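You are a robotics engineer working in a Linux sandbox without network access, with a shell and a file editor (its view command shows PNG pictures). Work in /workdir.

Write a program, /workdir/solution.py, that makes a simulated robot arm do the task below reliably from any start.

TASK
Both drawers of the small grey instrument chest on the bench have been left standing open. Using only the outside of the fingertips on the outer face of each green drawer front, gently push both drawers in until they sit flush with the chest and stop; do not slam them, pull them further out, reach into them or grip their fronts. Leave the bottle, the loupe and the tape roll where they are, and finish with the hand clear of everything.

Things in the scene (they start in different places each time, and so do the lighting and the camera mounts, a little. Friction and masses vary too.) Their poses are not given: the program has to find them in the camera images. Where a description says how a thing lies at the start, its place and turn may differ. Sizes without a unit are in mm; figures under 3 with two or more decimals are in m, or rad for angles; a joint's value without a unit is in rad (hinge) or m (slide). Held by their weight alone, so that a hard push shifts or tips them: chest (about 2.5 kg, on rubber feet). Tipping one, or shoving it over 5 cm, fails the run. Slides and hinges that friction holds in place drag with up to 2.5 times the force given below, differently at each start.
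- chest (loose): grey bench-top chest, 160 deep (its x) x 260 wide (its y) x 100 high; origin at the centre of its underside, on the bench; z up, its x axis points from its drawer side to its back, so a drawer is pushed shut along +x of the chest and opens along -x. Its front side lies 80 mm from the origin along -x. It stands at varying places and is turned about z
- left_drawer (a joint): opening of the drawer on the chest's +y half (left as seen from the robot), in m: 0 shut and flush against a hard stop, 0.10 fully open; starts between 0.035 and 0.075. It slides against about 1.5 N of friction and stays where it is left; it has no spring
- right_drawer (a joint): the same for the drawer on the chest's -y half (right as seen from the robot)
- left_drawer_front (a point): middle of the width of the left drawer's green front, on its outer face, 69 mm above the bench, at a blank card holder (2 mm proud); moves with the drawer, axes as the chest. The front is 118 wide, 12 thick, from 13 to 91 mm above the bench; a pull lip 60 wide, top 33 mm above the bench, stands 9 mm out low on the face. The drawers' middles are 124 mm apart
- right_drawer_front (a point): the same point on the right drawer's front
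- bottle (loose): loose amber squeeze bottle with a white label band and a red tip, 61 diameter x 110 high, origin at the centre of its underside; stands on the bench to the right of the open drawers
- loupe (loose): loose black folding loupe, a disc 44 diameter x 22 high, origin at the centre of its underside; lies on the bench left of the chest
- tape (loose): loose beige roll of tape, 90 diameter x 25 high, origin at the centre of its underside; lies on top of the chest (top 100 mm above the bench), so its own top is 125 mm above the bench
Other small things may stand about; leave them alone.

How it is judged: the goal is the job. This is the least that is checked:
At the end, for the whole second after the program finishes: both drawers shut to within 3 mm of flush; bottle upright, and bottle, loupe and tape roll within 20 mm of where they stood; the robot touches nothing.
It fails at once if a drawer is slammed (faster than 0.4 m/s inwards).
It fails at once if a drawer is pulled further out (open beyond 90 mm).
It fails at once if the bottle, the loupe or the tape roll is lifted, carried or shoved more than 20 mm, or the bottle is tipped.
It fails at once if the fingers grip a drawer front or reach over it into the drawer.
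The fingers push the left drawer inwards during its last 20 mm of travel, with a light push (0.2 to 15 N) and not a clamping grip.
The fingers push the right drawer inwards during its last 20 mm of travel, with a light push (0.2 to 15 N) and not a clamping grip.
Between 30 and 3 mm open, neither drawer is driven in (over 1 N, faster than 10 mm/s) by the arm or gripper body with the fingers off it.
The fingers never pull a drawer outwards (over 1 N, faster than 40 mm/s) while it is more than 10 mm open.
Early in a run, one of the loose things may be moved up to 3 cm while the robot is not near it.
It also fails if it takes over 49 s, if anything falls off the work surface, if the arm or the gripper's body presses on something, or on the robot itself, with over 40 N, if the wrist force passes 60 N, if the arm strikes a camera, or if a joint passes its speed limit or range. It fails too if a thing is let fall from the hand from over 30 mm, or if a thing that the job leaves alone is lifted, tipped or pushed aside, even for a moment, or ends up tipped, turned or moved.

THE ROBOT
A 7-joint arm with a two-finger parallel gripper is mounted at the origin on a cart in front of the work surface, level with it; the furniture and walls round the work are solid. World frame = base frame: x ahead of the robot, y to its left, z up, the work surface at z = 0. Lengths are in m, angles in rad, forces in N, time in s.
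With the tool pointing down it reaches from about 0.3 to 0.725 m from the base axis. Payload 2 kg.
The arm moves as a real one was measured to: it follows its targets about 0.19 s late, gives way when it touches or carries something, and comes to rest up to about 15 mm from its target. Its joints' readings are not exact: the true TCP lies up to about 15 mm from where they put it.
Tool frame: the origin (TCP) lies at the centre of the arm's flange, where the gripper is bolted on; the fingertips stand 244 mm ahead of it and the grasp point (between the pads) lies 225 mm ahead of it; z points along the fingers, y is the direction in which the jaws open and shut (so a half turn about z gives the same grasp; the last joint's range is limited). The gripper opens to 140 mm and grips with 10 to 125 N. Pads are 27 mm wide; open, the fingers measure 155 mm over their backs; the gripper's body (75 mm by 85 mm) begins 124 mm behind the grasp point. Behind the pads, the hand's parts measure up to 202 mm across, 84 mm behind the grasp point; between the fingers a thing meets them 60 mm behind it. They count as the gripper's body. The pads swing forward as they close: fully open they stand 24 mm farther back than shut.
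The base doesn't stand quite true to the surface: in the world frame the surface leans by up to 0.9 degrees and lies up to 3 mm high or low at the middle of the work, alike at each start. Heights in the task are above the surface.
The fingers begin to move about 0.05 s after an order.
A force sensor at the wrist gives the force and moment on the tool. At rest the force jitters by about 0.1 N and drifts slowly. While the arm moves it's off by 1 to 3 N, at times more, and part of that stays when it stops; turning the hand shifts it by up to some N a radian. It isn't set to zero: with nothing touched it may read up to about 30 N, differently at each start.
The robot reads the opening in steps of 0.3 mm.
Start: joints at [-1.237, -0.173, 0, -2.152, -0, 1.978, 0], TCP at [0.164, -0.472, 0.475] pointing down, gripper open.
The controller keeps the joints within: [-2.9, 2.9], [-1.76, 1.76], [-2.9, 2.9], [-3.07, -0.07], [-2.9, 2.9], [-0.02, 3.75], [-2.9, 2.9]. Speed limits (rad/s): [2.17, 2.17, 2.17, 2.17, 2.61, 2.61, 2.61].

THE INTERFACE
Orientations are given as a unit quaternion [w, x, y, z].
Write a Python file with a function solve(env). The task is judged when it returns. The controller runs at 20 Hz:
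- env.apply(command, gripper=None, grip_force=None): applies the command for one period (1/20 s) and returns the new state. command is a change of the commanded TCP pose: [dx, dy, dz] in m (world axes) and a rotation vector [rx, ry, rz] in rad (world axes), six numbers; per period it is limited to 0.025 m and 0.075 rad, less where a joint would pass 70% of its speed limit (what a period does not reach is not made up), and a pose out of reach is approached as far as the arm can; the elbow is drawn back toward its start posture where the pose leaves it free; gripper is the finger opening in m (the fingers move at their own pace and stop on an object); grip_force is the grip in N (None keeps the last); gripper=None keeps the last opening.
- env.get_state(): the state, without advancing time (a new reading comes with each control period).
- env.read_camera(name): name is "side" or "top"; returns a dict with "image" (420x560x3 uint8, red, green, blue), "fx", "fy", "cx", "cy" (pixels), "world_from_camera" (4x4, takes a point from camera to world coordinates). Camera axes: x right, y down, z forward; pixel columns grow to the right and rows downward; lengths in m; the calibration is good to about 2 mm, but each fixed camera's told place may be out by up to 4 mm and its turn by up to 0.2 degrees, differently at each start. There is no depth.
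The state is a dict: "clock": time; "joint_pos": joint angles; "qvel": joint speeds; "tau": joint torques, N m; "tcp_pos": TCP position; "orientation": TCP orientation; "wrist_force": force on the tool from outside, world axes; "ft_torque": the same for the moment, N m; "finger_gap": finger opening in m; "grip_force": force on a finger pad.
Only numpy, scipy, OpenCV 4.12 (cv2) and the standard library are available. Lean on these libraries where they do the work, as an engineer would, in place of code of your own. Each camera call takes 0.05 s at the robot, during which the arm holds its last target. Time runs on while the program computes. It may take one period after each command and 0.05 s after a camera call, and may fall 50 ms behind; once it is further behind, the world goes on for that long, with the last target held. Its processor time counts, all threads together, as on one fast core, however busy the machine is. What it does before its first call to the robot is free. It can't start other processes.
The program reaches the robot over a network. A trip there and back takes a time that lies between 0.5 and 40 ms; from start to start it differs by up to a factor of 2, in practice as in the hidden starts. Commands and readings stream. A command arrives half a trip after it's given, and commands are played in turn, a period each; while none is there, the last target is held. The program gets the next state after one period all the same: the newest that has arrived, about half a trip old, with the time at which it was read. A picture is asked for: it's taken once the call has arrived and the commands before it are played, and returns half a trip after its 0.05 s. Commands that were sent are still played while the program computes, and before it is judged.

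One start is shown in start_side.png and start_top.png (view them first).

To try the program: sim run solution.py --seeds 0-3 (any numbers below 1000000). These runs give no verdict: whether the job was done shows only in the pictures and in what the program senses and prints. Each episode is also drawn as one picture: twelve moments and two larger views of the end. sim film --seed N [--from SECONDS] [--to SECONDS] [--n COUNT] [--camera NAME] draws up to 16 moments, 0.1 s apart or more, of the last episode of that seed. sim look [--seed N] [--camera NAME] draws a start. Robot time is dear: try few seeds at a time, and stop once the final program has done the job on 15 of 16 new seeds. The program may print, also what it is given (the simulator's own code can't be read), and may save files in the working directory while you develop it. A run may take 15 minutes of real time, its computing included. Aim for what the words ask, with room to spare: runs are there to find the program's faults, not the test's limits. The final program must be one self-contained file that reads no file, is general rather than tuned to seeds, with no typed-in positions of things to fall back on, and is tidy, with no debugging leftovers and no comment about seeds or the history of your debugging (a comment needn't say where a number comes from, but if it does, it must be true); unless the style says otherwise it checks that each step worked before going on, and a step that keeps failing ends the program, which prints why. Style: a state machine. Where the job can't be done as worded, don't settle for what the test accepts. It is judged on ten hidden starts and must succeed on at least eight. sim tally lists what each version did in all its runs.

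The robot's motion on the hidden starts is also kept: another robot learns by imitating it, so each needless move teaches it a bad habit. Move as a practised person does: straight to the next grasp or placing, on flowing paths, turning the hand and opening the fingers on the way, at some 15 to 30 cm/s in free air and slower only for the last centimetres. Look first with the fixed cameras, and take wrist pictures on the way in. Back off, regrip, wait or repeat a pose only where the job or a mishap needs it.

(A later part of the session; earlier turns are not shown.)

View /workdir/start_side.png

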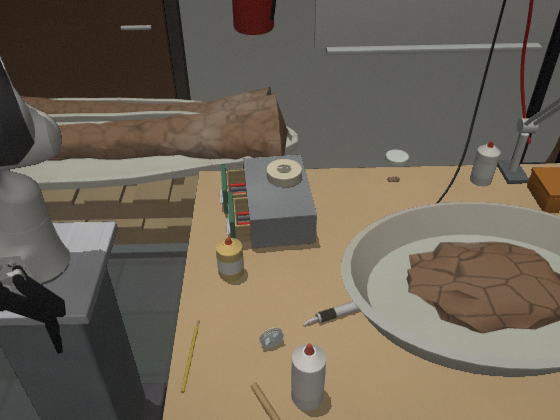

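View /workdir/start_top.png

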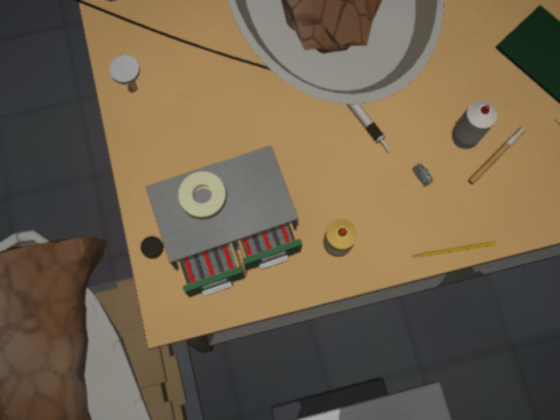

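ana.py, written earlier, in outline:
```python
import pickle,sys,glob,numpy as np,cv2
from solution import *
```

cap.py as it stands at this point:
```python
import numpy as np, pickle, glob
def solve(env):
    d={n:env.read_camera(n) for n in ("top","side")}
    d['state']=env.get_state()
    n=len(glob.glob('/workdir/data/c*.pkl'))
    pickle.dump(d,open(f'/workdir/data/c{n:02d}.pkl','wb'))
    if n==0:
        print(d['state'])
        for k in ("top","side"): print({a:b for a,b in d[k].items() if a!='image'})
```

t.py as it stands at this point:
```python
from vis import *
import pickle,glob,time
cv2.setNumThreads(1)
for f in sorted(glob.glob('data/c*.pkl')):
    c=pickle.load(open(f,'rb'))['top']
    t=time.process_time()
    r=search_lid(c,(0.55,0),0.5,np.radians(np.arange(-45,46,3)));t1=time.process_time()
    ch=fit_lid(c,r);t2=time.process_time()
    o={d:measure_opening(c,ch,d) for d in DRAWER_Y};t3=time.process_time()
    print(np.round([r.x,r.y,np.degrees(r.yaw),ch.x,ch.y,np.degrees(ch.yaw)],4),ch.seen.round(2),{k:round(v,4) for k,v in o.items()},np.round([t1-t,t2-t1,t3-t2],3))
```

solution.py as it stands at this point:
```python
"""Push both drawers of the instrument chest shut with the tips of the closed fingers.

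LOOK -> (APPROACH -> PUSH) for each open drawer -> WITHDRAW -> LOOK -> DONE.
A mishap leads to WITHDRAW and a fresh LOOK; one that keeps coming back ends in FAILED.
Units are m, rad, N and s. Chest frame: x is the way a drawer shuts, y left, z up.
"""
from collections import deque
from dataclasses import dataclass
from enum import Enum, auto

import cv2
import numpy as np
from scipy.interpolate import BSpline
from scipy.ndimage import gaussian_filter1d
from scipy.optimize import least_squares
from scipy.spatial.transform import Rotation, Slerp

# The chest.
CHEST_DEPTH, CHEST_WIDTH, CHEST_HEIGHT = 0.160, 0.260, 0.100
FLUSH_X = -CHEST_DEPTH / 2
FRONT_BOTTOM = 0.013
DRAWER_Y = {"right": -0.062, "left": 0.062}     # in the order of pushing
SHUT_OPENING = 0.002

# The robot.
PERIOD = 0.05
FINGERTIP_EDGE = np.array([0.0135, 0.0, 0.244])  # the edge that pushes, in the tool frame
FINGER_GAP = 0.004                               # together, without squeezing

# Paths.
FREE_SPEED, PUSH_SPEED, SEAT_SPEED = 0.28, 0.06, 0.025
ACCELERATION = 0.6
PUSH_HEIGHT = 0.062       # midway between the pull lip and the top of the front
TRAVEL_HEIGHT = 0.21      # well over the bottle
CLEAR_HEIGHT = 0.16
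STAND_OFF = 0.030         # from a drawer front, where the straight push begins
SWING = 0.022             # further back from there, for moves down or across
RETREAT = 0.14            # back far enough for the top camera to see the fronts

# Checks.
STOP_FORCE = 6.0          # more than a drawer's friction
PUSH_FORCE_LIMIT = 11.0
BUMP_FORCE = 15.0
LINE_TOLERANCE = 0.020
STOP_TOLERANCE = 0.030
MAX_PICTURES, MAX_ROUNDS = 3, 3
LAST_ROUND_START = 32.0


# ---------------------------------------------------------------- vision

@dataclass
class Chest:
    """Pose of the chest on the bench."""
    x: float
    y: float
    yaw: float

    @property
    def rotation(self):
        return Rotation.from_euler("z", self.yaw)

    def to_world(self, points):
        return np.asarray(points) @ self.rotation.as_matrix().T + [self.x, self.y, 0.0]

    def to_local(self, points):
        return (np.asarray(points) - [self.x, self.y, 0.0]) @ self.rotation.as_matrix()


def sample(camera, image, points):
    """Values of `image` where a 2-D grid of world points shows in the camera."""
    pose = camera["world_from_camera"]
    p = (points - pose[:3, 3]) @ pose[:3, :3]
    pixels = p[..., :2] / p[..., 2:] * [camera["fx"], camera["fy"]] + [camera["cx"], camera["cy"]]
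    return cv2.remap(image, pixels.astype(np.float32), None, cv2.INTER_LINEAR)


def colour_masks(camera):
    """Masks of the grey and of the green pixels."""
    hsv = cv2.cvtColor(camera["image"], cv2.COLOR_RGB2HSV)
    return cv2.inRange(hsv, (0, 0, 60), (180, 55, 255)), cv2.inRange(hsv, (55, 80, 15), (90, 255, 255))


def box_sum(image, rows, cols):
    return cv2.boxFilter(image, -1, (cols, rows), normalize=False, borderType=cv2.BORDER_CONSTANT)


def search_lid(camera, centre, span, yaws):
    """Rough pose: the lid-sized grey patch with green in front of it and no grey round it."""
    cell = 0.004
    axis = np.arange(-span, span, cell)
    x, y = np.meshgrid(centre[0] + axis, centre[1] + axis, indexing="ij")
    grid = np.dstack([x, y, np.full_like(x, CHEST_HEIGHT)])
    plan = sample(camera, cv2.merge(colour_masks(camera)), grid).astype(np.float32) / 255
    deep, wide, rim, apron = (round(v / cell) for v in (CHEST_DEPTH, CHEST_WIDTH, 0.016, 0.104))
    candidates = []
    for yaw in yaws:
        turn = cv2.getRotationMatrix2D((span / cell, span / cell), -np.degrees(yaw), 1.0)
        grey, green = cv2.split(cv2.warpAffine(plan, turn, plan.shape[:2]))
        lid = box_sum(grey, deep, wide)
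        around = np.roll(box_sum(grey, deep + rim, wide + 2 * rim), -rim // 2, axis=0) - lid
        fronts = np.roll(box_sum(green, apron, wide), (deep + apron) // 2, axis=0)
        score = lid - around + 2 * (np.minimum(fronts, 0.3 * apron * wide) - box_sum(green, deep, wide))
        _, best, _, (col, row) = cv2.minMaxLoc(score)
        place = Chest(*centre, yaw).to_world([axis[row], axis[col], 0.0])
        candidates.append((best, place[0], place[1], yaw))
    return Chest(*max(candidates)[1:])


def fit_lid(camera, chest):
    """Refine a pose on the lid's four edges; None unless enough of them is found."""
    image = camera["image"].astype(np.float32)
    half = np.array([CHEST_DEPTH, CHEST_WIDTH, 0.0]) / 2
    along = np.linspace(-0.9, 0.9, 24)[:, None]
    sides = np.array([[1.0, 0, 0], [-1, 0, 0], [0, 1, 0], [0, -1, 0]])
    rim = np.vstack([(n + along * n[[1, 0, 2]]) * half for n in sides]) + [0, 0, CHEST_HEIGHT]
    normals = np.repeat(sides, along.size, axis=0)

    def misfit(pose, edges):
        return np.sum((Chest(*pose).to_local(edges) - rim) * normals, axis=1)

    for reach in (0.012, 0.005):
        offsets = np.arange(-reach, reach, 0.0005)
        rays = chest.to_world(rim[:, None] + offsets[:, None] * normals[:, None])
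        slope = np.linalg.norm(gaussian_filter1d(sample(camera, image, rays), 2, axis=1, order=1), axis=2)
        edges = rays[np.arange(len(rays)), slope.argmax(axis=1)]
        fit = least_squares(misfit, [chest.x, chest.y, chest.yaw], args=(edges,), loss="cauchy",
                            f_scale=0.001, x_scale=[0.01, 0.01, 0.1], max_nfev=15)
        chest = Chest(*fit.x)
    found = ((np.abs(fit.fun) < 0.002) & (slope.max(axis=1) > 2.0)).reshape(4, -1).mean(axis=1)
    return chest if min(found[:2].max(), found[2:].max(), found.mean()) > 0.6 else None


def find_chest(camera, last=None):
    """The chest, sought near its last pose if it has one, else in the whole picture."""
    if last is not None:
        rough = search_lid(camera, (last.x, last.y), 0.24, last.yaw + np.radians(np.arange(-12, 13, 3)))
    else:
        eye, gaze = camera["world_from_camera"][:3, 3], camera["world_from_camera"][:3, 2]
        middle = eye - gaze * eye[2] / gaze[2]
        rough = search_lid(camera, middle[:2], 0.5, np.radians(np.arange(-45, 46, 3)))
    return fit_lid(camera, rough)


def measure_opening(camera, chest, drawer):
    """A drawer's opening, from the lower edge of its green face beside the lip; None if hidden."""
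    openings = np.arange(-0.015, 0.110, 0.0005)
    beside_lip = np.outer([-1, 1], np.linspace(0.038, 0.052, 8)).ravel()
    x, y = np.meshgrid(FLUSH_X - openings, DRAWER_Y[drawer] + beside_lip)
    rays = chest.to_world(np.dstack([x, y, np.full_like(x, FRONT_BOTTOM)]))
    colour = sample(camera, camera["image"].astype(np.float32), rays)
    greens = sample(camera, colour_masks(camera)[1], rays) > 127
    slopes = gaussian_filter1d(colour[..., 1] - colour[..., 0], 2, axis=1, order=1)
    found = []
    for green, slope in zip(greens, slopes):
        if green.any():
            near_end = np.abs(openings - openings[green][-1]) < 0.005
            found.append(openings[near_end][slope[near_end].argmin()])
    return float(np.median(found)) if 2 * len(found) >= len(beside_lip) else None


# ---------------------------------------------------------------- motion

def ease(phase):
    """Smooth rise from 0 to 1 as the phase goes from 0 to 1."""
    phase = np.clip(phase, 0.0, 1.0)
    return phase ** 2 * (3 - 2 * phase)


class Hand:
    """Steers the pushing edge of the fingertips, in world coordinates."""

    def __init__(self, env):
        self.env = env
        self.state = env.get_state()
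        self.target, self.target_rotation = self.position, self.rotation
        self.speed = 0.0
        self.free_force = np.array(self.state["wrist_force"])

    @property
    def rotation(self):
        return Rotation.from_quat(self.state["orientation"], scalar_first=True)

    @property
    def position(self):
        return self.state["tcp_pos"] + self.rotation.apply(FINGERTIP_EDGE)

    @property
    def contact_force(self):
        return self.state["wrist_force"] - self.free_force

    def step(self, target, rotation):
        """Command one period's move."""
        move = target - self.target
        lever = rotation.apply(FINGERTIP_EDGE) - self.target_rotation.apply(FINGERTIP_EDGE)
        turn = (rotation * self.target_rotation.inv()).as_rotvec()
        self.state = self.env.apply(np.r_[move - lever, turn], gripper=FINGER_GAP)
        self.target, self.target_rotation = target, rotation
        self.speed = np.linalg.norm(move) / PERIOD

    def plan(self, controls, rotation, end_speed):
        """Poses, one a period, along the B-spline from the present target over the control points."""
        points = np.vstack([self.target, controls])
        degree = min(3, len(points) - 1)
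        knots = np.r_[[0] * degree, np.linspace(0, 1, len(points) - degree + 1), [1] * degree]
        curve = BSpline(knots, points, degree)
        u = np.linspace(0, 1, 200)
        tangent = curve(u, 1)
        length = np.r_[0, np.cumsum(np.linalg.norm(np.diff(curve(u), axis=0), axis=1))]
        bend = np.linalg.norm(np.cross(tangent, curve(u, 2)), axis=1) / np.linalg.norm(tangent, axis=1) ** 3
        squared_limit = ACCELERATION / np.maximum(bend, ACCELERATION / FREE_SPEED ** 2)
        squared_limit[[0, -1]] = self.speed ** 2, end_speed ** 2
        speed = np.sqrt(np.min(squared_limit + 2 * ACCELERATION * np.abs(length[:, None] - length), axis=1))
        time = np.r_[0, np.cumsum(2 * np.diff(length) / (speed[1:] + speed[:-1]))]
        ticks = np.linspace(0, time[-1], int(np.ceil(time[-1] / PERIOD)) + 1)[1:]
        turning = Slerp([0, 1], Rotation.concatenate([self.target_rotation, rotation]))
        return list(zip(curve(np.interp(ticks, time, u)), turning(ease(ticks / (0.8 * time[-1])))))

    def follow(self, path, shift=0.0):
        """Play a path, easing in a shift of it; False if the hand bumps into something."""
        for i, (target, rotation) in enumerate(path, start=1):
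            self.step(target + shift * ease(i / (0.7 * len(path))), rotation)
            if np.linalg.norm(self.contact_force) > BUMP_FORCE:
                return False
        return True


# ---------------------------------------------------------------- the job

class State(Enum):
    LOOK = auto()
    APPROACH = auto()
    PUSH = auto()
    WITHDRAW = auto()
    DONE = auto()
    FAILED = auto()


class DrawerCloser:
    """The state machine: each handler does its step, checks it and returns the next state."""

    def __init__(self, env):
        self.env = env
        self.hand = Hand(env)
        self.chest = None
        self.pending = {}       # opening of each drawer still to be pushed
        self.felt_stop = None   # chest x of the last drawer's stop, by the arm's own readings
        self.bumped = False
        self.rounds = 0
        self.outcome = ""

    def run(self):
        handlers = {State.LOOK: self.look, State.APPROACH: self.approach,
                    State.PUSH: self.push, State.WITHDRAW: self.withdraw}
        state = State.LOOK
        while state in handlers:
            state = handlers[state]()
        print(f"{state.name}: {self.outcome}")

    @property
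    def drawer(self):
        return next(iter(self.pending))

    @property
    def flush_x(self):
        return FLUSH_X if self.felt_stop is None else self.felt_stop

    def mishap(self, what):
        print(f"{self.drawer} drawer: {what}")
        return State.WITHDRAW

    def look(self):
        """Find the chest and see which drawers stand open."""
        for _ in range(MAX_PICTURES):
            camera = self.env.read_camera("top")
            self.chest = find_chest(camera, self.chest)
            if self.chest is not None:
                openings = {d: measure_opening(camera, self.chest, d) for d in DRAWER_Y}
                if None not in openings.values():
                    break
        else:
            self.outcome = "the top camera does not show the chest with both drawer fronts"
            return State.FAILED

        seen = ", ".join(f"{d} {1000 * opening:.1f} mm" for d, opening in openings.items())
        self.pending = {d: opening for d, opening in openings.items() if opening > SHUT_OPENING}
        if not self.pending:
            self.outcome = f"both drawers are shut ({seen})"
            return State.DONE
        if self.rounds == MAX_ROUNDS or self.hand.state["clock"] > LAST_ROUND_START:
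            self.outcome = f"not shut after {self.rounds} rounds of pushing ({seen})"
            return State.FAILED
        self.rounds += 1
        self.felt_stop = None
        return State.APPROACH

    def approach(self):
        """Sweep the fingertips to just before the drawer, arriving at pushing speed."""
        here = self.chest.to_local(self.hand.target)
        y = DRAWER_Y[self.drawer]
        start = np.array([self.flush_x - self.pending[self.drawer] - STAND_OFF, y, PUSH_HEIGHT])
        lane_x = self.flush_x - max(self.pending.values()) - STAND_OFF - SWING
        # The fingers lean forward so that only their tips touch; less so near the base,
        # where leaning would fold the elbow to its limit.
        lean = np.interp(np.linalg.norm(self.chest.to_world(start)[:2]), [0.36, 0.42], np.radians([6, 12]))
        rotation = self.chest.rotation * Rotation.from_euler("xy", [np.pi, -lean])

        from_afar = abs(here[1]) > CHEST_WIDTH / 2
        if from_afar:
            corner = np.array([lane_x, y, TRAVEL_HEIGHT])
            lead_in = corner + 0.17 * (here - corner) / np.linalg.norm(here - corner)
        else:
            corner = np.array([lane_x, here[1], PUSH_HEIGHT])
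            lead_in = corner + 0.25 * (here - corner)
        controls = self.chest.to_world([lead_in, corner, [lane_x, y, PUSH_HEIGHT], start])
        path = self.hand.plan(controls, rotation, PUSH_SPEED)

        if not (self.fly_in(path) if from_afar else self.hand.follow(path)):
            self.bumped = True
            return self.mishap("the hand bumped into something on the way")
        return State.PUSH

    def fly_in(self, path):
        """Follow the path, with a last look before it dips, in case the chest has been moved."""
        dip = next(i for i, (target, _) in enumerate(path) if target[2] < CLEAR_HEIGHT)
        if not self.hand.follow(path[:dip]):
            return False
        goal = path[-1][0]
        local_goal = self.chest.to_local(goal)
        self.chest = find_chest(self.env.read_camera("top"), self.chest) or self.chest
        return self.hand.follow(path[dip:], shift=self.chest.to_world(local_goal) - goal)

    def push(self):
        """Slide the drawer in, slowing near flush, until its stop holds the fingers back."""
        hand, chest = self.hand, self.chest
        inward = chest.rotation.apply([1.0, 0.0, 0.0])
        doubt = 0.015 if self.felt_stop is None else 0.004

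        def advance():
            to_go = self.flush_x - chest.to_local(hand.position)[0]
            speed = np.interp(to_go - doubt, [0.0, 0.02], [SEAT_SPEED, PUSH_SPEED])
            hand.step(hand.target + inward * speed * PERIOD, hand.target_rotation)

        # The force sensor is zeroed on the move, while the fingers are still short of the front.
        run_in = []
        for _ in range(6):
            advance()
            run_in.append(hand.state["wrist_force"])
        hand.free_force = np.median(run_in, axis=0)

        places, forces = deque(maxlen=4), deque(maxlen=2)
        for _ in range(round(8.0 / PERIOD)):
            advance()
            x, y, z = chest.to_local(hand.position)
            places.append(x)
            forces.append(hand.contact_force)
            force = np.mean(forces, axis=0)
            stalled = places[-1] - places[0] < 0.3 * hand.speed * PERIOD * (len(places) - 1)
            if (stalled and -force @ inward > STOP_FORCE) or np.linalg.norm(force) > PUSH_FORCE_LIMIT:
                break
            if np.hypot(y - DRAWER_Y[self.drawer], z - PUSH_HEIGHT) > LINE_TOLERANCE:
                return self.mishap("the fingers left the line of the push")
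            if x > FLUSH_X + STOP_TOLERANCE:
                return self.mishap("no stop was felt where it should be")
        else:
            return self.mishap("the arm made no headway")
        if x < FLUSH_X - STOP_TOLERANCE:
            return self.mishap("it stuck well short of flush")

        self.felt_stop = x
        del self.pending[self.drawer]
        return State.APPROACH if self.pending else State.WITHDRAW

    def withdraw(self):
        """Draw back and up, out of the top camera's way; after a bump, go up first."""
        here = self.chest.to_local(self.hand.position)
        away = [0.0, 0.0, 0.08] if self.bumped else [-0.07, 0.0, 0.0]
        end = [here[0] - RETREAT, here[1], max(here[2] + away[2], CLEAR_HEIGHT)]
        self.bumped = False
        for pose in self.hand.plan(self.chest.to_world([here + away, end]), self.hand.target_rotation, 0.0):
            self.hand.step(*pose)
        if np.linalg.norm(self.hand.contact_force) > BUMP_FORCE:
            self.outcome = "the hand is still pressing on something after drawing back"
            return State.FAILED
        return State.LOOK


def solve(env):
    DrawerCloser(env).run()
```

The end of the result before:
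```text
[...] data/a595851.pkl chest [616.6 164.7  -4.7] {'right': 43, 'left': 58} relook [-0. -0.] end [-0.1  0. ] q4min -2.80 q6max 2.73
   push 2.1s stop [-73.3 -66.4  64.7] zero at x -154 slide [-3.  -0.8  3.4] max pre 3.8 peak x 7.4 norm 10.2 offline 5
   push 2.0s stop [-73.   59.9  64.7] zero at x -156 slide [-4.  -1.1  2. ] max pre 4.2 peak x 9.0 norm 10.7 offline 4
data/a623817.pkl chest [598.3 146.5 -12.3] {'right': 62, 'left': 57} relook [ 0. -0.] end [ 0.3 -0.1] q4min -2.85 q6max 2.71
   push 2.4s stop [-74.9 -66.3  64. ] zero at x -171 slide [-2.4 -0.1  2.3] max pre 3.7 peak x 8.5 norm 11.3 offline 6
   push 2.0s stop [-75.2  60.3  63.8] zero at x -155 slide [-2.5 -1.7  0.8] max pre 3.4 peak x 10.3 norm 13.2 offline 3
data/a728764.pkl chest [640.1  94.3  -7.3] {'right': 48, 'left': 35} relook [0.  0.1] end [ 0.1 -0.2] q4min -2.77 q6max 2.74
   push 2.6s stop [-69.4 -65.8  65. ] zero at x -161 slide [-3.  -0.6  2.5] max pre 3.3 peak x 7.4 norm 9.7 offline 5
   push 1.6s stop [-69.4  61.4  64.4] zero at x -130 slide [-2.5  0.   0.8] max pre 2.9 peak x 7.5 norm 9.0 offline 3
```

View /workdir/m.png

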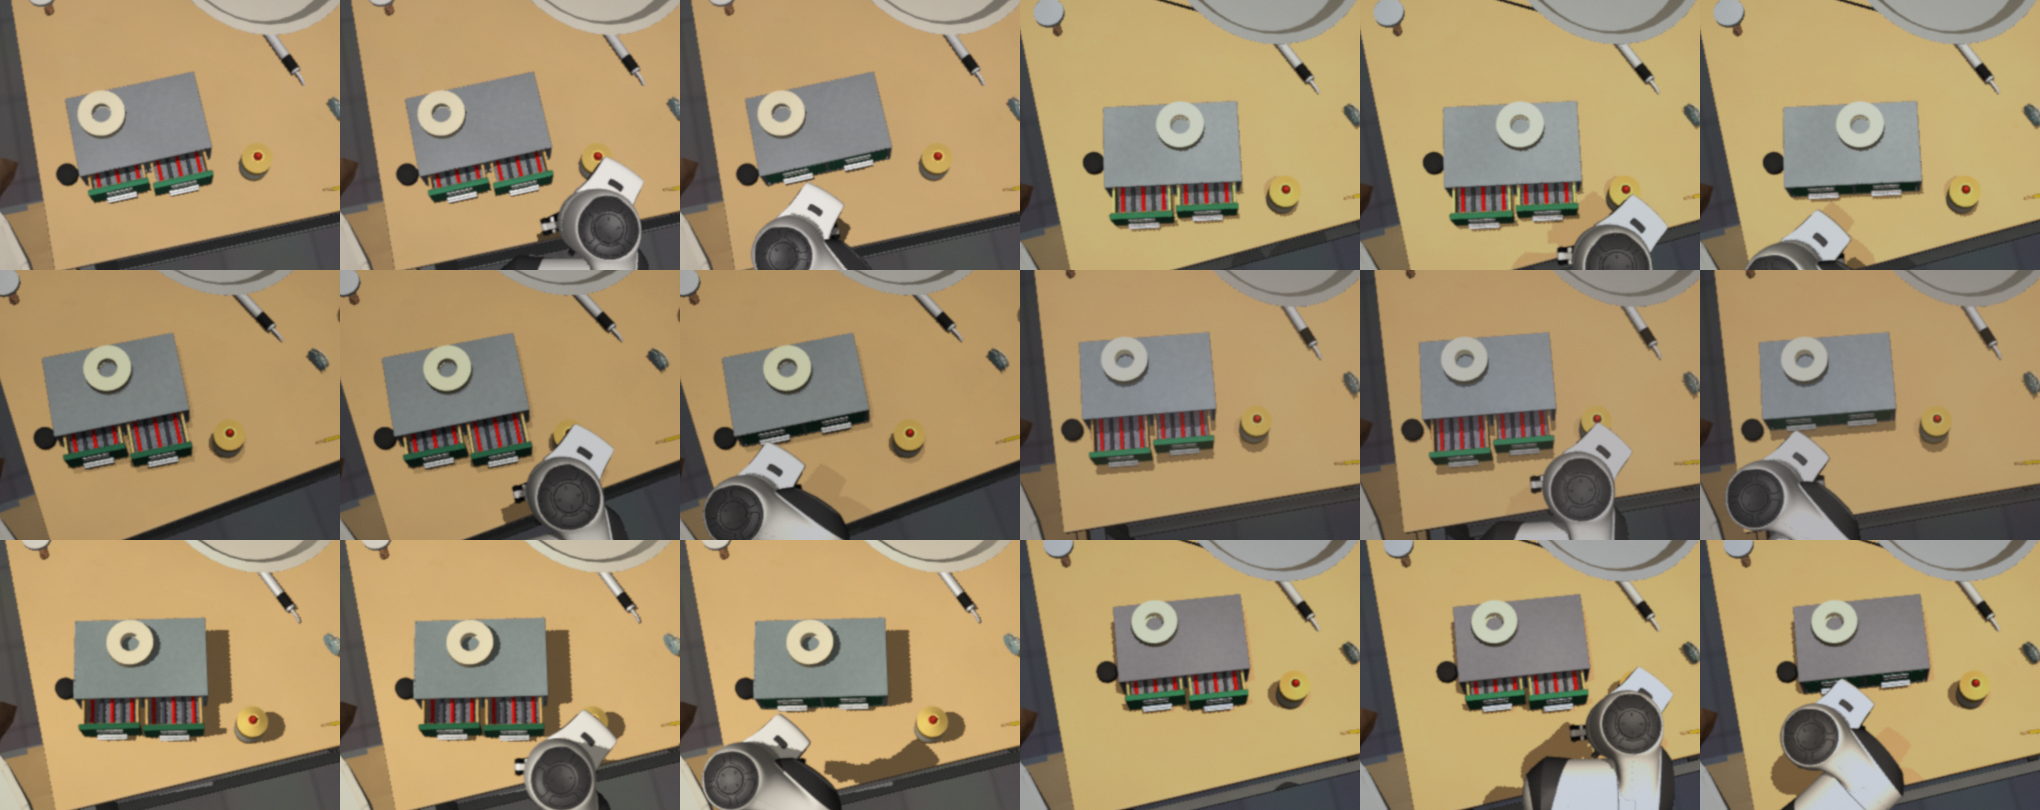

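```bash
cd /workdir; python3 -c "
from ana import *
d,r,ch=load('data/a381800.pkl')
for n in d['notes']:
    if n[0]=='push':
        f0=ch.rotation.inv().apply(n[6]-d['s0']['wrist_force'])
        for k in range(n[2]-14,n[2]+9): print(k-n[2],r[k,1:7],r[k,7:]-f0)
for f in sorted(glob.glob('data/a*.pkl')):
    d,r,ch=load(f);c=d['cams'][-1][2]
    P=ch.to_world(np.array([[[-.08,y,z] for y in (-.11,-.02,.02,.11)] for z in (.05,)]))
    L=ch.to_world(np.array([[[-.05,0,.1],[-.1,-.1,0]]]))
    print(f,sample(c,c['image'],P)[0].tolist(),sample(c,cv2.cvtColor(c['image'],cv2.COLOR_RGB2HSV),P)[0].tolist(),'lid',sample(c,c['image'],L)[0].tolist())
"
```

```text
-14 [-69.3 -62.1  62.  -79.9 -66.4  63.4] [-3.1  0.5  2.2]
-13 [-68.  -62.1  62.  -78.7 -66.4  63.4] [-3.   1.   2.1]
-12 [-66.8 -62.1  62.  -77.6 -66.4  63.4] [-3.2  1.3  2. ]
-11 [-65.5 -62.1  62.  -76.5 -66.4  63.4] [-3.1  1.   1.7]
-10 [-64.3 -62.1  62.  -75.3 -66.4  63.4] [-3.   1.   2.1]
-9 [-63.  -62.1  62.  -74.2 -66.4  63.4] [-2.4  0.7  1.8]
-8 [-61.8 -62.1  62.  -73.1 -66.3  63.4] [-2.9  0.3  2.5]
-7 [-60.5 -62.1  62.  -71.9 -66.3  63.4] [-3.   0.4  2.3]
-6 [-59.3 -62.1  62.  -70.7 -66.3  63.4] [-3.6  0.6  2.3]
-5 [-58.  -62.1  62.  -69.5 -66.3  63.4] [-3.3  0.5  2. ]
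-4 [-56.8 -62.1  62.  -68.2 -66.3  63.5] [-2.6  0.2  1.7]
-3 [-55.5 -62.1  62.  -67.  -66.3  63.5] [-2.9  0.3  1.6]
-2 [-54.3 -62.1  62.  -65.9 -66.2  63.4] [-9.8 -0.   9. ]
-1 [-53.  -62.1  62.  -65.8 -66.2  63.3] [-11.8  -1.   10.8]
0 [-55.2 -62.1  62.  -65.8 -66.1  63.5] [-9.6 -1.4  6.7]
1 [-58.4 -62.1  62.  -65.9 -66.2  63.3] [-9.9 -0.8  8.5]
2 [-63.3 -62.1  62.  -65.9 -66.1  63.4] [-9.6 -1.7  7.2]
3 [-69.7 -62.1  62.  -66.  -66.1  63.4] [-7.5 -1.9  5.7]
4 [-77.5 -62.1  62.  -66.3 -66.1  63.3] [-4.2 -1.5  3.5]
5 [-86.8 -62.   62.  -66.8 -66.   63.1] [-0.8 -0.8  0.7]
6 [-97.5 -61.9  62.  -68.2 -65.3  62.4] [ 0.7 -0.8  1.1]
7 [-109.8  -61.6   62.   -71.2  -64.3   60.9] [ 0.5 -0.5  1.1]
8 [-122.1  -61.    62.   -76.5  -62.8   58.6] [ 0.6 -0.   1. ]
-14 [-77.9  61.9  62.  -93.   59.9  63.7] [-1.9 -0.2  1. ]
-13 [-74.9  61.9  62.  -90.1  59.8  63.8] [-2.2 -0.2  0.9]
-12 [-71.9  61.9  62.  -87.2  59.8  63.8] [-2.8 -0.7  0.6]
-11 [-69.2  61.9  62.  -84.3  59.8  63.8] [-3.2 -1.1  0.7]
-10 [-66.7  61.9  62.  -81.5  59.8  63.8] [-2.6 -0.7  0.9]
-9 [-64.4  61.9  62.  -78.6  59.7  63.9] [-2.9 -1.7  0.2]
-8 [-62.4  61.9  62.  -75.8  59.7  63.9] [-2.7 -1.7  0.2]
-7 [-60.6  61.9  62.  -73.1  59.7  63.9] [-1.9 -1.9  0.7]
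-6 [-59.1  61.9  62.  -70.6  59.7  63.9] [-1.3 -1.7  1.1]
-5 [-57.8  61.9  62.  -68.3  59.7  63.9] [-1.8 -1.   1.2]
-4 [-56.5  61.9  62.  -66.7  59.5  63.8] [-10.8  -0.7  10.3]
-3 [-55.3  61.9  62.  -67.1  59.8  63.9] [-3.2 -2.   1.2]
-2 [-54.   61.9  62.  -66.9  59.7  63.9] [-5.6 -1.8  3.1]
-1 [-52.8  61.9  62.  -66.8  59.7  63.7] [-7.2 -2.2  6. ]
0 [-54.7  61.9  62.1 -66.8  59.7  63.9] [-6.3 -1.9  3.5]
1 [-57.9  61.8  62.2 -66.7  59.7  63.8] [-7.8 -1.9  5.3]
2 [-62.6  61.7  62.5 -66.8  59.7  63.8] [-6.4 -2.4  4.5]
3 [-68.6  61.5  63.2 -66.9  59.7  63.8] [-5.3 -2.7  4.6]
4 [-75.9  61.3  64.3 -67.   59.9  63.7] [-4.1 -2.8  3.6]
5 [-84.5  61.1  66.1 -67.3  60.   63.6] [-0.1 -1.8  0.7]
6 [-94.3  60.9  68.9 -68.1  60.5  63.3] [ 1.3 -1.4  0.2]
7 [-105.2   60.7   72.8  -70.    61.5   62.6] [ 1.1 -0.6  0.7]
8 [-116.9   60.5   78.1  -73.7   62.7   61.9] [ 1.5 -0.2  0. ]
data/a177143.pkl [[20, 40, 28], [20, 41, 30], [18, 39, 29], [18, 41, 30]] [[73, 131, 40], [74, 130, 41], [75, 137, 39], [75, 144, 41]] lid [[138, 140, 141], [196, 164, 114]]
data/a381800.pkl [[15, 32, 22], [15, 31, 21], [14, 31, 20], [14, 32, 21]] [[74, 138, 32], [71, 132, 31], [71, 141, 31], [72, 142, 32]] lid [[148, 154, 153], [202, 178, 118]]
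data/a387409.pkl [[9, 20, 15], [10, 23, 16], [9, 21, 15], [10, 22, 16]] [[77, 145, 20], [74, 146, 23], [74, 145, 21], [77, 142, 22]] lid [[122, 128, 126], [182, 149, 100]]
data/a595851.pkl [[42, 47, 34], [38, 45, 37], [38, 46, 38], [32, 42, 33]] [[41, 68, 47], [56, 43, 45], [60, 44, 46], [63, 58, 42]] lid [[134, 139, 145], [175, 144, 99]]
data/a623817.pkl [[15, 34, 23], [16, 34, 23], [17, 34, 23], [16, 34, 23]] [[73, 143, 34], [72, 136, 34], [71, 129, 34], [71, 139, 34]] lid [[135, 144, 137], [214, 176, 117]]
data/a728764.pkl [[13, 28, 19], [9, 24, 16], [12, 27, 19], [12, 26, 19]] [[72, 138, 28], [74, 156, 24], [73, 146, 27], [74, 134, 26]] lid [[134, 130, 131], [202, 174, 113]]
```

```bash
cd /workdir; python3 - <<'E'
s=open('solution.py').read()
def rep(a,b):
    global s
    assert s.count(a)==1,a
    s=s.replace(a,b)
rep("0.28, 0.06, 0.025","0.28, 0.06, 0.015")
rep("PERIOD = 0.05\n","PERIOD = 0.05\nLAG = 0.2                                        # of the arm behind its target\n")
rep("RETREAT = 0.14 ","RETREAT = 0.17 ")
rep("(55, 80, 15)","(35, 35, 15)")
rep("""    greens = sample(camera, colour_masks(camera)[1], rays) > 127
""","""    greens = binary_opening(sample(camera, colour_masks(camera)[1], rays) > 127, np.ones((1, 12)))
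""")
rep("import gaussian_filter1d","import binary_opening, gaussian_filter1d")
rep("doubt = 0.015 if self.felt_stop is None else 0.004","doubt = 0.012 if self.felt_stop is None else 0.004    # how early the stop may come")
rep("chest.to_local(hand.position)[0]\n            speed = np.interp(to_go - doubt, [0.0, 0.02]","chest.to_local(hand.position)[0] - hand.speed * LAG\n            speed = np.interp(to_go - doubt, [0.0, 0.015]")
rep("""        end = [here[0] - RETREAT, here[1], max(here[2] + away[2], CLEAR_HEIGHT)]
""","""        # The nearer the base the hand ends, the higher it goes, to spare the elbow.
        height = CLEAR_HEIGHT + np.clip(FLUSH_X - here[0], 0.0, 0.1)
        end = [here[0] - RETREAT, here[1], max(height, here[2] + away[2])]
""")
open('solution.py','w').write(s)
E
python3 -c "
from ana import *
import time
cv2.setNumThreads(1)
for f in sorted(glob.glob('data/a*.pkl')):
    d,r,ch=load(f)
    dt=np.diff(np.r_[0,r[:,0]]);print(f,[(int(i),round(float(dt[i]),2)) for i in np.nonzero(dt>.07)[0]],[c[1] for c in d['cams']])
    last=None
    for _,_,c in d['cams'][:3]:
        t=time.process_time();last=find_chest(c,last);t=time.process_time()-t
        print('   %.3f'%t,[round(1e3*(measure_opening(c,last,k) or 0),1) if measure_opening(c,last,k) is not None else None for k in DRAWER_Y])
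"
```

```text
data/a177143.pkl [(0, 0.11), (49, 0.12)] [0, 49, 191]
   0.103 [50.8, 37.5]
   0.020 [50.8, 37.5]
   0.022 [-0.5, -0.5]
data/a381800.pkl [(0, 0.11), (48, 0.12)] [0, 48, 199]
   0.097 [47.5, 57.0]
   0.026 [48.0, 57.0]
   0.024 [-1.0, -1.5]
data/a387409.pkl [(0, 0.11), (52, 0.12)] [0, 52, 203]
   0.098 [68.5, 46.0]
   0.031 [68.3, 46.0]
   0.027 [-0.2, 0.0]
data/a595851.pkl [(0, 0.11), (51, 0.12)] [0, 51, 198, 198, 198]
   0.095 [59.0, 73.5]
   0.019 [59.0, 73.5]
   0.020 [0.0, 0.0]
data/a623817.pkl [(0, 0.11), (51, 0.12)] [0, 51, 201]
   0.090 [62.0, 56.5]
   0.019 [62.0, 56.5]
   0.019 [-0.7, 0.0]
data/a728764.pkl [(0, 0.11), (48, 0.12)] [0, 48, 193]
   0.096 [48.0, 35.0]
   0.023 [48.0, 35.0]
   0.016 [-0.5, -1.5]
```

```bash
cd /workdir; sim run cap.py --seeds 100-121 | tail -1; cat > t.py <<'E'
from solution import *
import pickle,glob
out=[]
for f in sorted(glob.glob('data/c*.pkl')):
    c=pickle.load(open(f,'rb'))['top']
    ch=find_chest(c)
    if ch is None: print(f,'none');continue
    o={d:measure_opening(c,ch,d) for d in DRAWER_Y}
    X,Y=np.meshgrid(np.arange(-.04,-.21,-.001),np.arange(.16,-.24,-.001),indexing='ij')
    im=sample(c,c['image'],ch.to_world(np.dstack([X,Y,X*0+.091])))[:,:,::-1].copy()
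    for d,y in DRAWER_Y.items():
        r=int(round(40+o[d]*1e3))
        for s in (-1,1):
            k=int(160-y*1e3+s*59); cv2.line(im,(k-5,r),(k+5,r),(255,0,255),1)
    face=np.median(sample(c,cv2.cvtColor(c['image'],cv2.COLOR_RGB2HSV),ch.to_world([[[-.08-o[d],y+k,.04] for d,y in DRAWER_Y.items() for k in (-.05,-.045,.045,.05)]]))[0],0)
    lid=np.median(sample(c,cv2.cvtColor(c['image'],cv2.COLOR_RGB2HSV),ch.to_world([[[-.065,y,.1] for y in np.linspace(-.1,.1,9)]]))[0],0)
    print(f,np.round([ch.x,ch.y,np.degrees(ch.yaw)],3),np.round(list(o.values()),4),face,lid)
    out.append(im)
while len(out)%5: out.append(out[0]*0)
cv2.imwrite('m.png',np.vstack([np.hstack(out[i:i+5]) for i in range(0,len(out),5)]))
E
python3 t.py
```

View /workdir/m.png

```text
22 run
data/c00.pkl [0.621 0.115 9.974] [0.0495 0.045 ] [ 69. 132.  41.] [ 34.   4. 125.]
data/c01.pkl [0.586 0.155 0.649] [0.0508 0.0375] [ 74. 131.  40.] [105.   5. 143.]
data/c02.pkl [  0.598   0.146 -12.252] [0.062  0.0565] [ 71.5 136.5  33. ] [ 70.  15. 142.]
data/c03.pkl [  0.659   0.123 -14.279] [0.0695 0.066 ] [ 73.  137.   40.5] [ 78.  10. 146.]
data/c04.pkl [ 0.64   0.094 -7.31 ] [0.048 0.035] [ 72. 139.  27.] [167.   8. 134.]
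data/c05.pkl [  0.564   0.126 -12.497] [0.0475 0.057 ] [ 72.  137.5  31. ] [ 86.  12. 154.]
data/c06.pkl [ 0.617  0.165 -4.733] [0.059  0.0735] [46.5 70.  43. ] [104.  18. 145.]
data/c07.pkl [ 0.625  0.159 -8.609] [0.0685 0.046 ] [ 74.5 143.5  21.5] [ 86.  12. 129.]
data/c08.pkl [0.629 0.11  0.763] [0.0703 0.045 ] [ 72. 130.  30.] [100.  12. 164.]
data/c09.pkl [ 0.6    0.14  -6.898] [0.0523 0.0615] [58.5 77.  51. ] [ 80.  20. 159.]
data/c10.pkl [  0.675   0.102 -13.463] [0.0388 0.052 ] [ 65.5 107.5 132. ] [ 34.  12. 158.]
data/c11.pkl [0.573 0.031 7.581] [0.0365 0.067 ] [ 72. 141.  32.] [ 91.   9. 149.]
data/c12.pkl [  0.64    0.083 -11.184] [0.063  0.0475] [ 73.  137.5  48.5] [ 78.  21. 155.]
data/c13.pkl [ 0.678  0.133 -2.714] [0.037  0.0705] [ 74.5 140.5  64. ] [ 87.  14. 147.]
data/c14.pkl [ 0.594  0.138 -1.67 ] [0.0415 0.049 ] [ 73.  135.   26.5] [ 84.  20. 169.]
data/c15.pkl [0.56  0.167 4.534] [0.0355 0.052 ] [ 72.  150.   26.5] [ 91.  16. 137.]
data/c16.pkl [ 0.599  0.045 -5.506] [0.036 0.043] [ 73.  149.5  30. ] [ 98.  21. 125.]
data/c17.pkl [ 0.624  0.054 -5.912] [0.041 0.057] [ 73.5 147.   33.5] [ 96.  26. 130.]
data/c18.pkl [0.59  0.151 2.428] [0.036 0.062] [ 70.  140.   95.5] [ 48.  19. 121.]
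data/c19.pkl [ 0.609  0.082 -1.736] [0.0678 0.0425] [ 72. 147.  32.] [ 42.  16. 113.]
data/c20.pkl [  0.658   0.084 -14.136] [0.053 0.036] [ 72.  141.   35.5] [ 61.  14. 115.]
data/c21.pkl [0.594 0.121 1.154] [0.0735 0.052 ] [47.  71.5 41. ] [ 95.  18. 146.]
data/c22.pkl [0.618 0.163 3.674] [0.0585 0.057 ] [ 74.  137.5  28. ] [ 70.   9. 155.]
data/c23.pkl [0.556 0.106 6.509] [0.0375 0.033 ] [49.  71.5 45.5] [ 91.  21. 132.]
data/c24.pkl [0.661 0.159 9.904] [0.0575 0.0538] [43. 79. 47.] [ 46.  13. 144.]
data/c25.pkl [ 0.579  0.144 -5.193] [0.045  0.0525] [ 72.  142.   57.5] [ 84.  20. 148.]
data/c26.pkl [  0.685   0.131 -10.995] [0.034  0.0638] [ 75.  140.   35.5] [ 97.  29. 134.]
data/c27.pkl [ 0.664  0.118 -9.067] [0.0345 0.054 ] [ 75. 142.  28.] [ 81.   8. 119.]
data/c28.pkl [0.562 0.165 2.537] [0.056  0.0565] [ 74.  130.5  29. ] [114.  16. 161.]
data/c29.pkl [0.631 0.095 0.413] [0.0643 0.0565] [56.5 73.  55. ] [101.  22. 111.]
```

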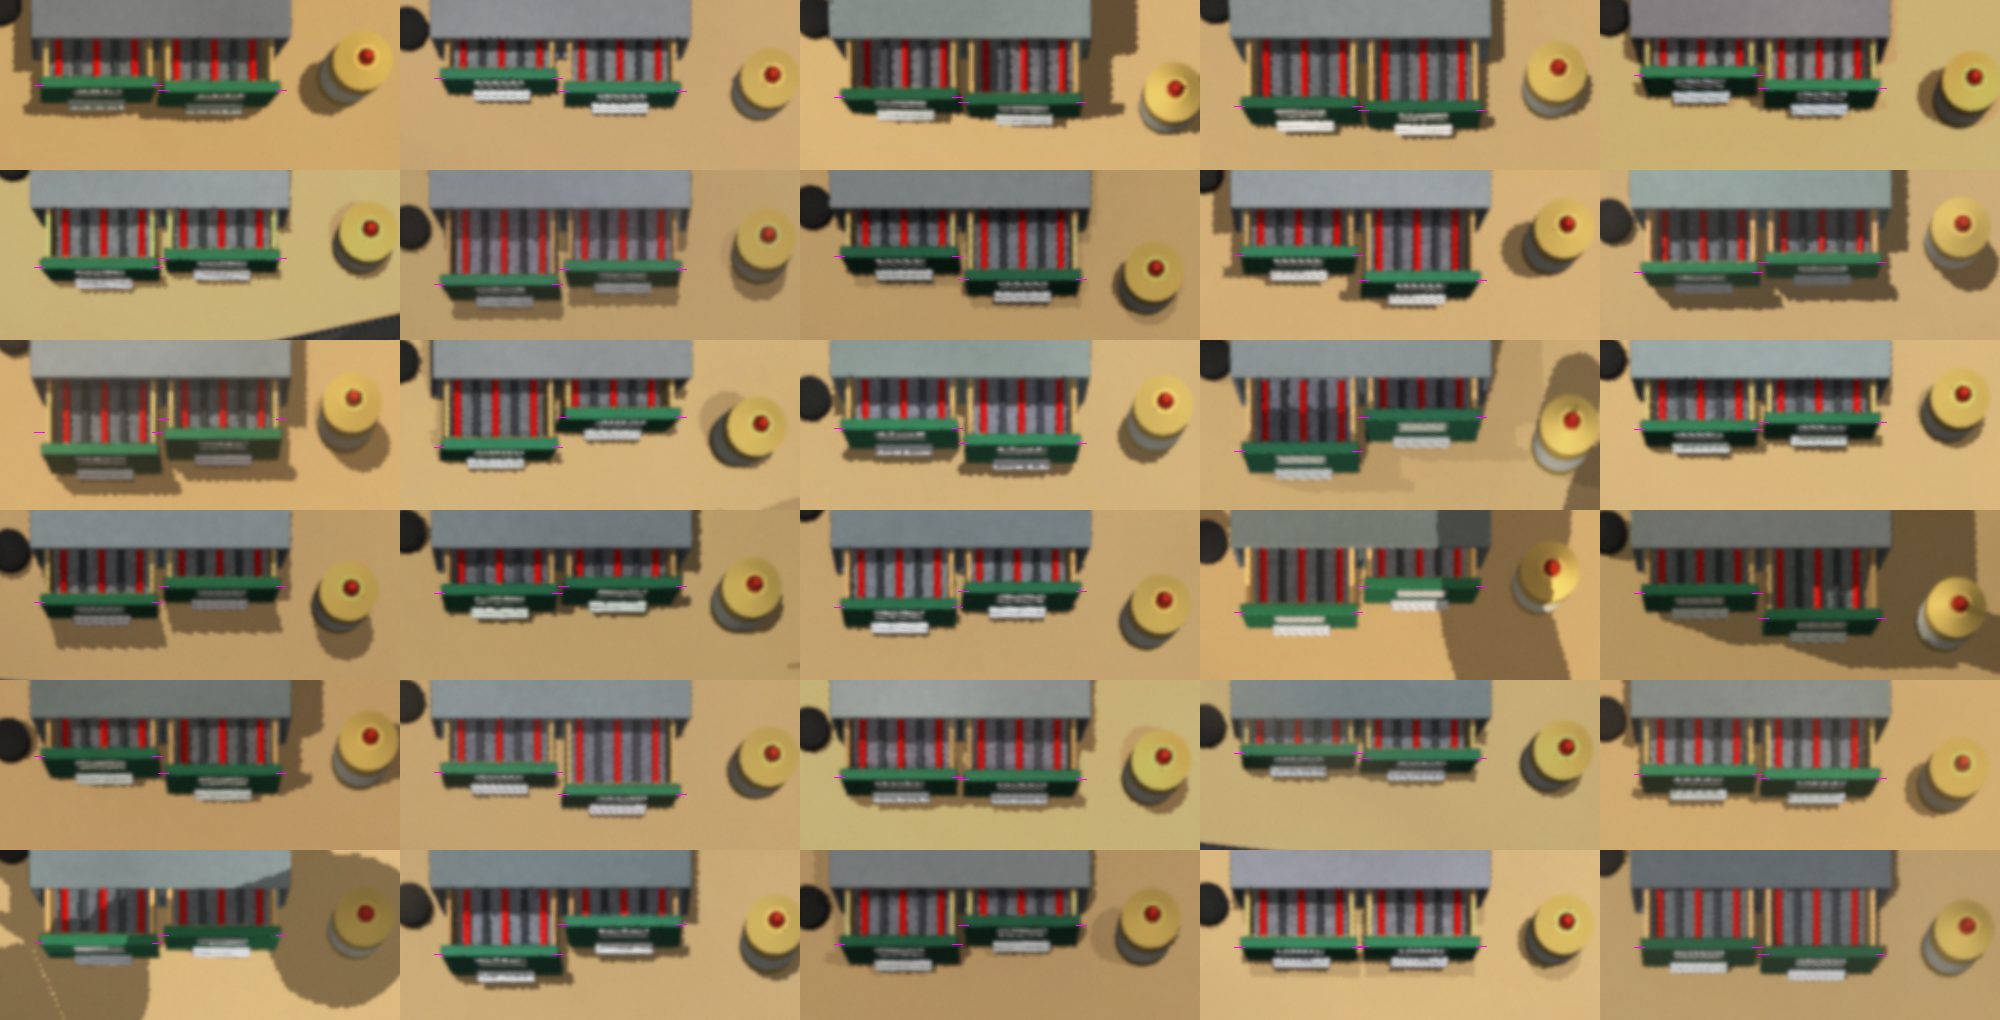

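```bash
cd /workdir; python3 -c "
from solution import *
import pickle,glob
for n,o in ((10,.074),(24,.054)):
  c=pickle.load(open(f'data/c{n}.pkl','rb'))['top'];ch=find_chest(c)
  P=ch.to_world([[[-.08-x,.062+k,.013] for x in np.arange(o-.04,o+.02,.003)] for k in (-.045,.045)])
  a=sample(c,c['image'],P);h=sample(c,cv2.cvtColor(c['image'],cv2.COLOR_RGB2HSV),P)
  for i in range(a.shape[1]): print(i*3-40,a[0,i],h[0,i],a[1,i],h[1,i])
for f in sorted(glob.glob('data/c*.pkl')):
  c=pickle.load(open(f,'rb'))['top'];ch=find_chest(c)
  h=sample(c,cv2.cvtColor(c['image'],cv2.COLOR_RGB2HSV),ch.to_world([[[x,y,0] for x in np.arange(-.19,-.175,.002) for y in np.arange(-.12,.12,.003)]]))[0]
  print(np.percentile(h[:,0],[1,50,99]),end=' ')
"
```

```text
-40 [123 104  90] [ 13  68 123] [169  51  40] [  3 192 169]
-37 [116 105  89] [ 17  59 116] [168  61  45] [  4 184 168]
-34 [ 93 113  84] [ 50  66 113] [130 107  74] [ 26 116 139]
-31 [ 75 127  84] [ 65 105 127] [ 86 136  89] [ 61  98 136]
-28 [ 73 130  85] [ 66 112 130] [ 81 138  89] [ 64 105 138]
-25 [ 70 122  80] [ 66 108 122] [ 79 132  85] [ 64 102 132]
-22 [55 82 53] [56 95 82] [65 93 60] [55 91 93]
-19 [46 50 33] [37 86 50] [55 57 38] [32 90 58]
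-16 [46 48 33] [34 77 48] [55 54 36] [28 88 55]
-13 [47 48 33] [32 81 48] [55 53 35] [28 92 55]
-10 [49 51 35] [33 78 51] [55 53 35] [27 95 55]
-7 [48 49 33] [33 84 49] [56 54 36] [27 92 56]
-4 [54 52 35] [28 90 54] [60 57 37] [25 98 60]
-1 [89 73 48] [ 19 116  89] [84 71 47] [ 20 114  84]
2 [119  94  61] [ 17 124 119] [116  91  59] [ 17 126 116]
5 [125  98  64] [ 17 124 125] [129 102  64] [ 17 128 129]
8 [124  98  63] [ 17 125 124] [138 110  70] [ 17 126 138]
11 [126  98  65] [ 17 124 126] [161 128  82] [ 18 126 161]
14 [125  98  64] [ 17 124 125] [186 148  95] [ 17 124 186]
17 [129 102  67] [ 17 124 129] [208 168 109] [ 18 121 208]
-40 [113  71  69] [  1  94 113] [156  80  77] [  1 129 156]
-37 [118  73  70] [  2  97 118] [159  84  82] [  1 120 159]
-34 [112  85  78] [  7  75 112] [148  90  85] [  3 107 148]
-31 [ 82 107  78] [ 52  81 110] [101 110  82] [ 40  66 110]
-28 [ 65 128  87] [ 71 125 128] [ 70 128  86] [ 68 115 128]
-25 [ 67 133  89] [ 70 127 133] [ 68 132  88] [ 70 125 132]
-22 [ 63 124  82] [ 70 125 124] [ 67 125  84] [ 69 118 125]
-19 [48 78 54] [65 94 78] [51 79 52] [60 97 79]
-16 [39 47 34] [48 73 47] [43 50 33] [43 84 50]
-13 [40 47 33] [46 75 47] [41 47 31] [41 88 47]
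-10 [40 47 33] [46 77 47] [42 48 32] [41 86 48]
-7 [40 48 33] [46 76 48] [42 48 32] [41 82 48]
-4 [45 50 34] [41 80 50] [48 50 35] [35 81 51]
-1 [76 68 45] [ 23 104  76] [79 70 46] [ 24 104  79]
2 [126 103  66] [ 19 120 126] [127 103  68] [ 18 117 127]
5 [175 142  93] [ 18 120 175] [172 139  91] [ 18 121 172]
8 [202 165 108] [ 18 120 202] [204 167 110] [ 18 117 204]
11 [204 167 110] [ 18 118 204] [208 170 113] [ 18 116 208]
14 [204 168 111] [ 18 117 204] [207 170 112] [ 18 117 207]
17 [206 169 111] [ 18 118 206] [207 170 112] [ 18 117 207]
[18. 18. 19.] [17. 18. 18.] [18. 19. 19.] [18. 19. 19.] [21. 21. 22.] [21. 22. 23.] [18. 19. 19.] [17. 18. 18.] [18. 18. 19.] [18. 18. 19.] [18. 18. 19.] [18. 19. 19.] [18. 19. 19.] [18. 19. 19.] [18. 19. 19.] [17. 18. 19.] [19. 19. 20.] [18. 19. 19.] [17. 18. 19.] [18. 18. 19.] [17. 18. 18.] [18. 18. 19.] [22. 22. 23.] [20. 21. 21.] [18. 18. 19.] [17. 19. 19.] [18. 19. 19.] [17. 18. 18.] [18. 19. 19.] [18. 18. 19.]
```

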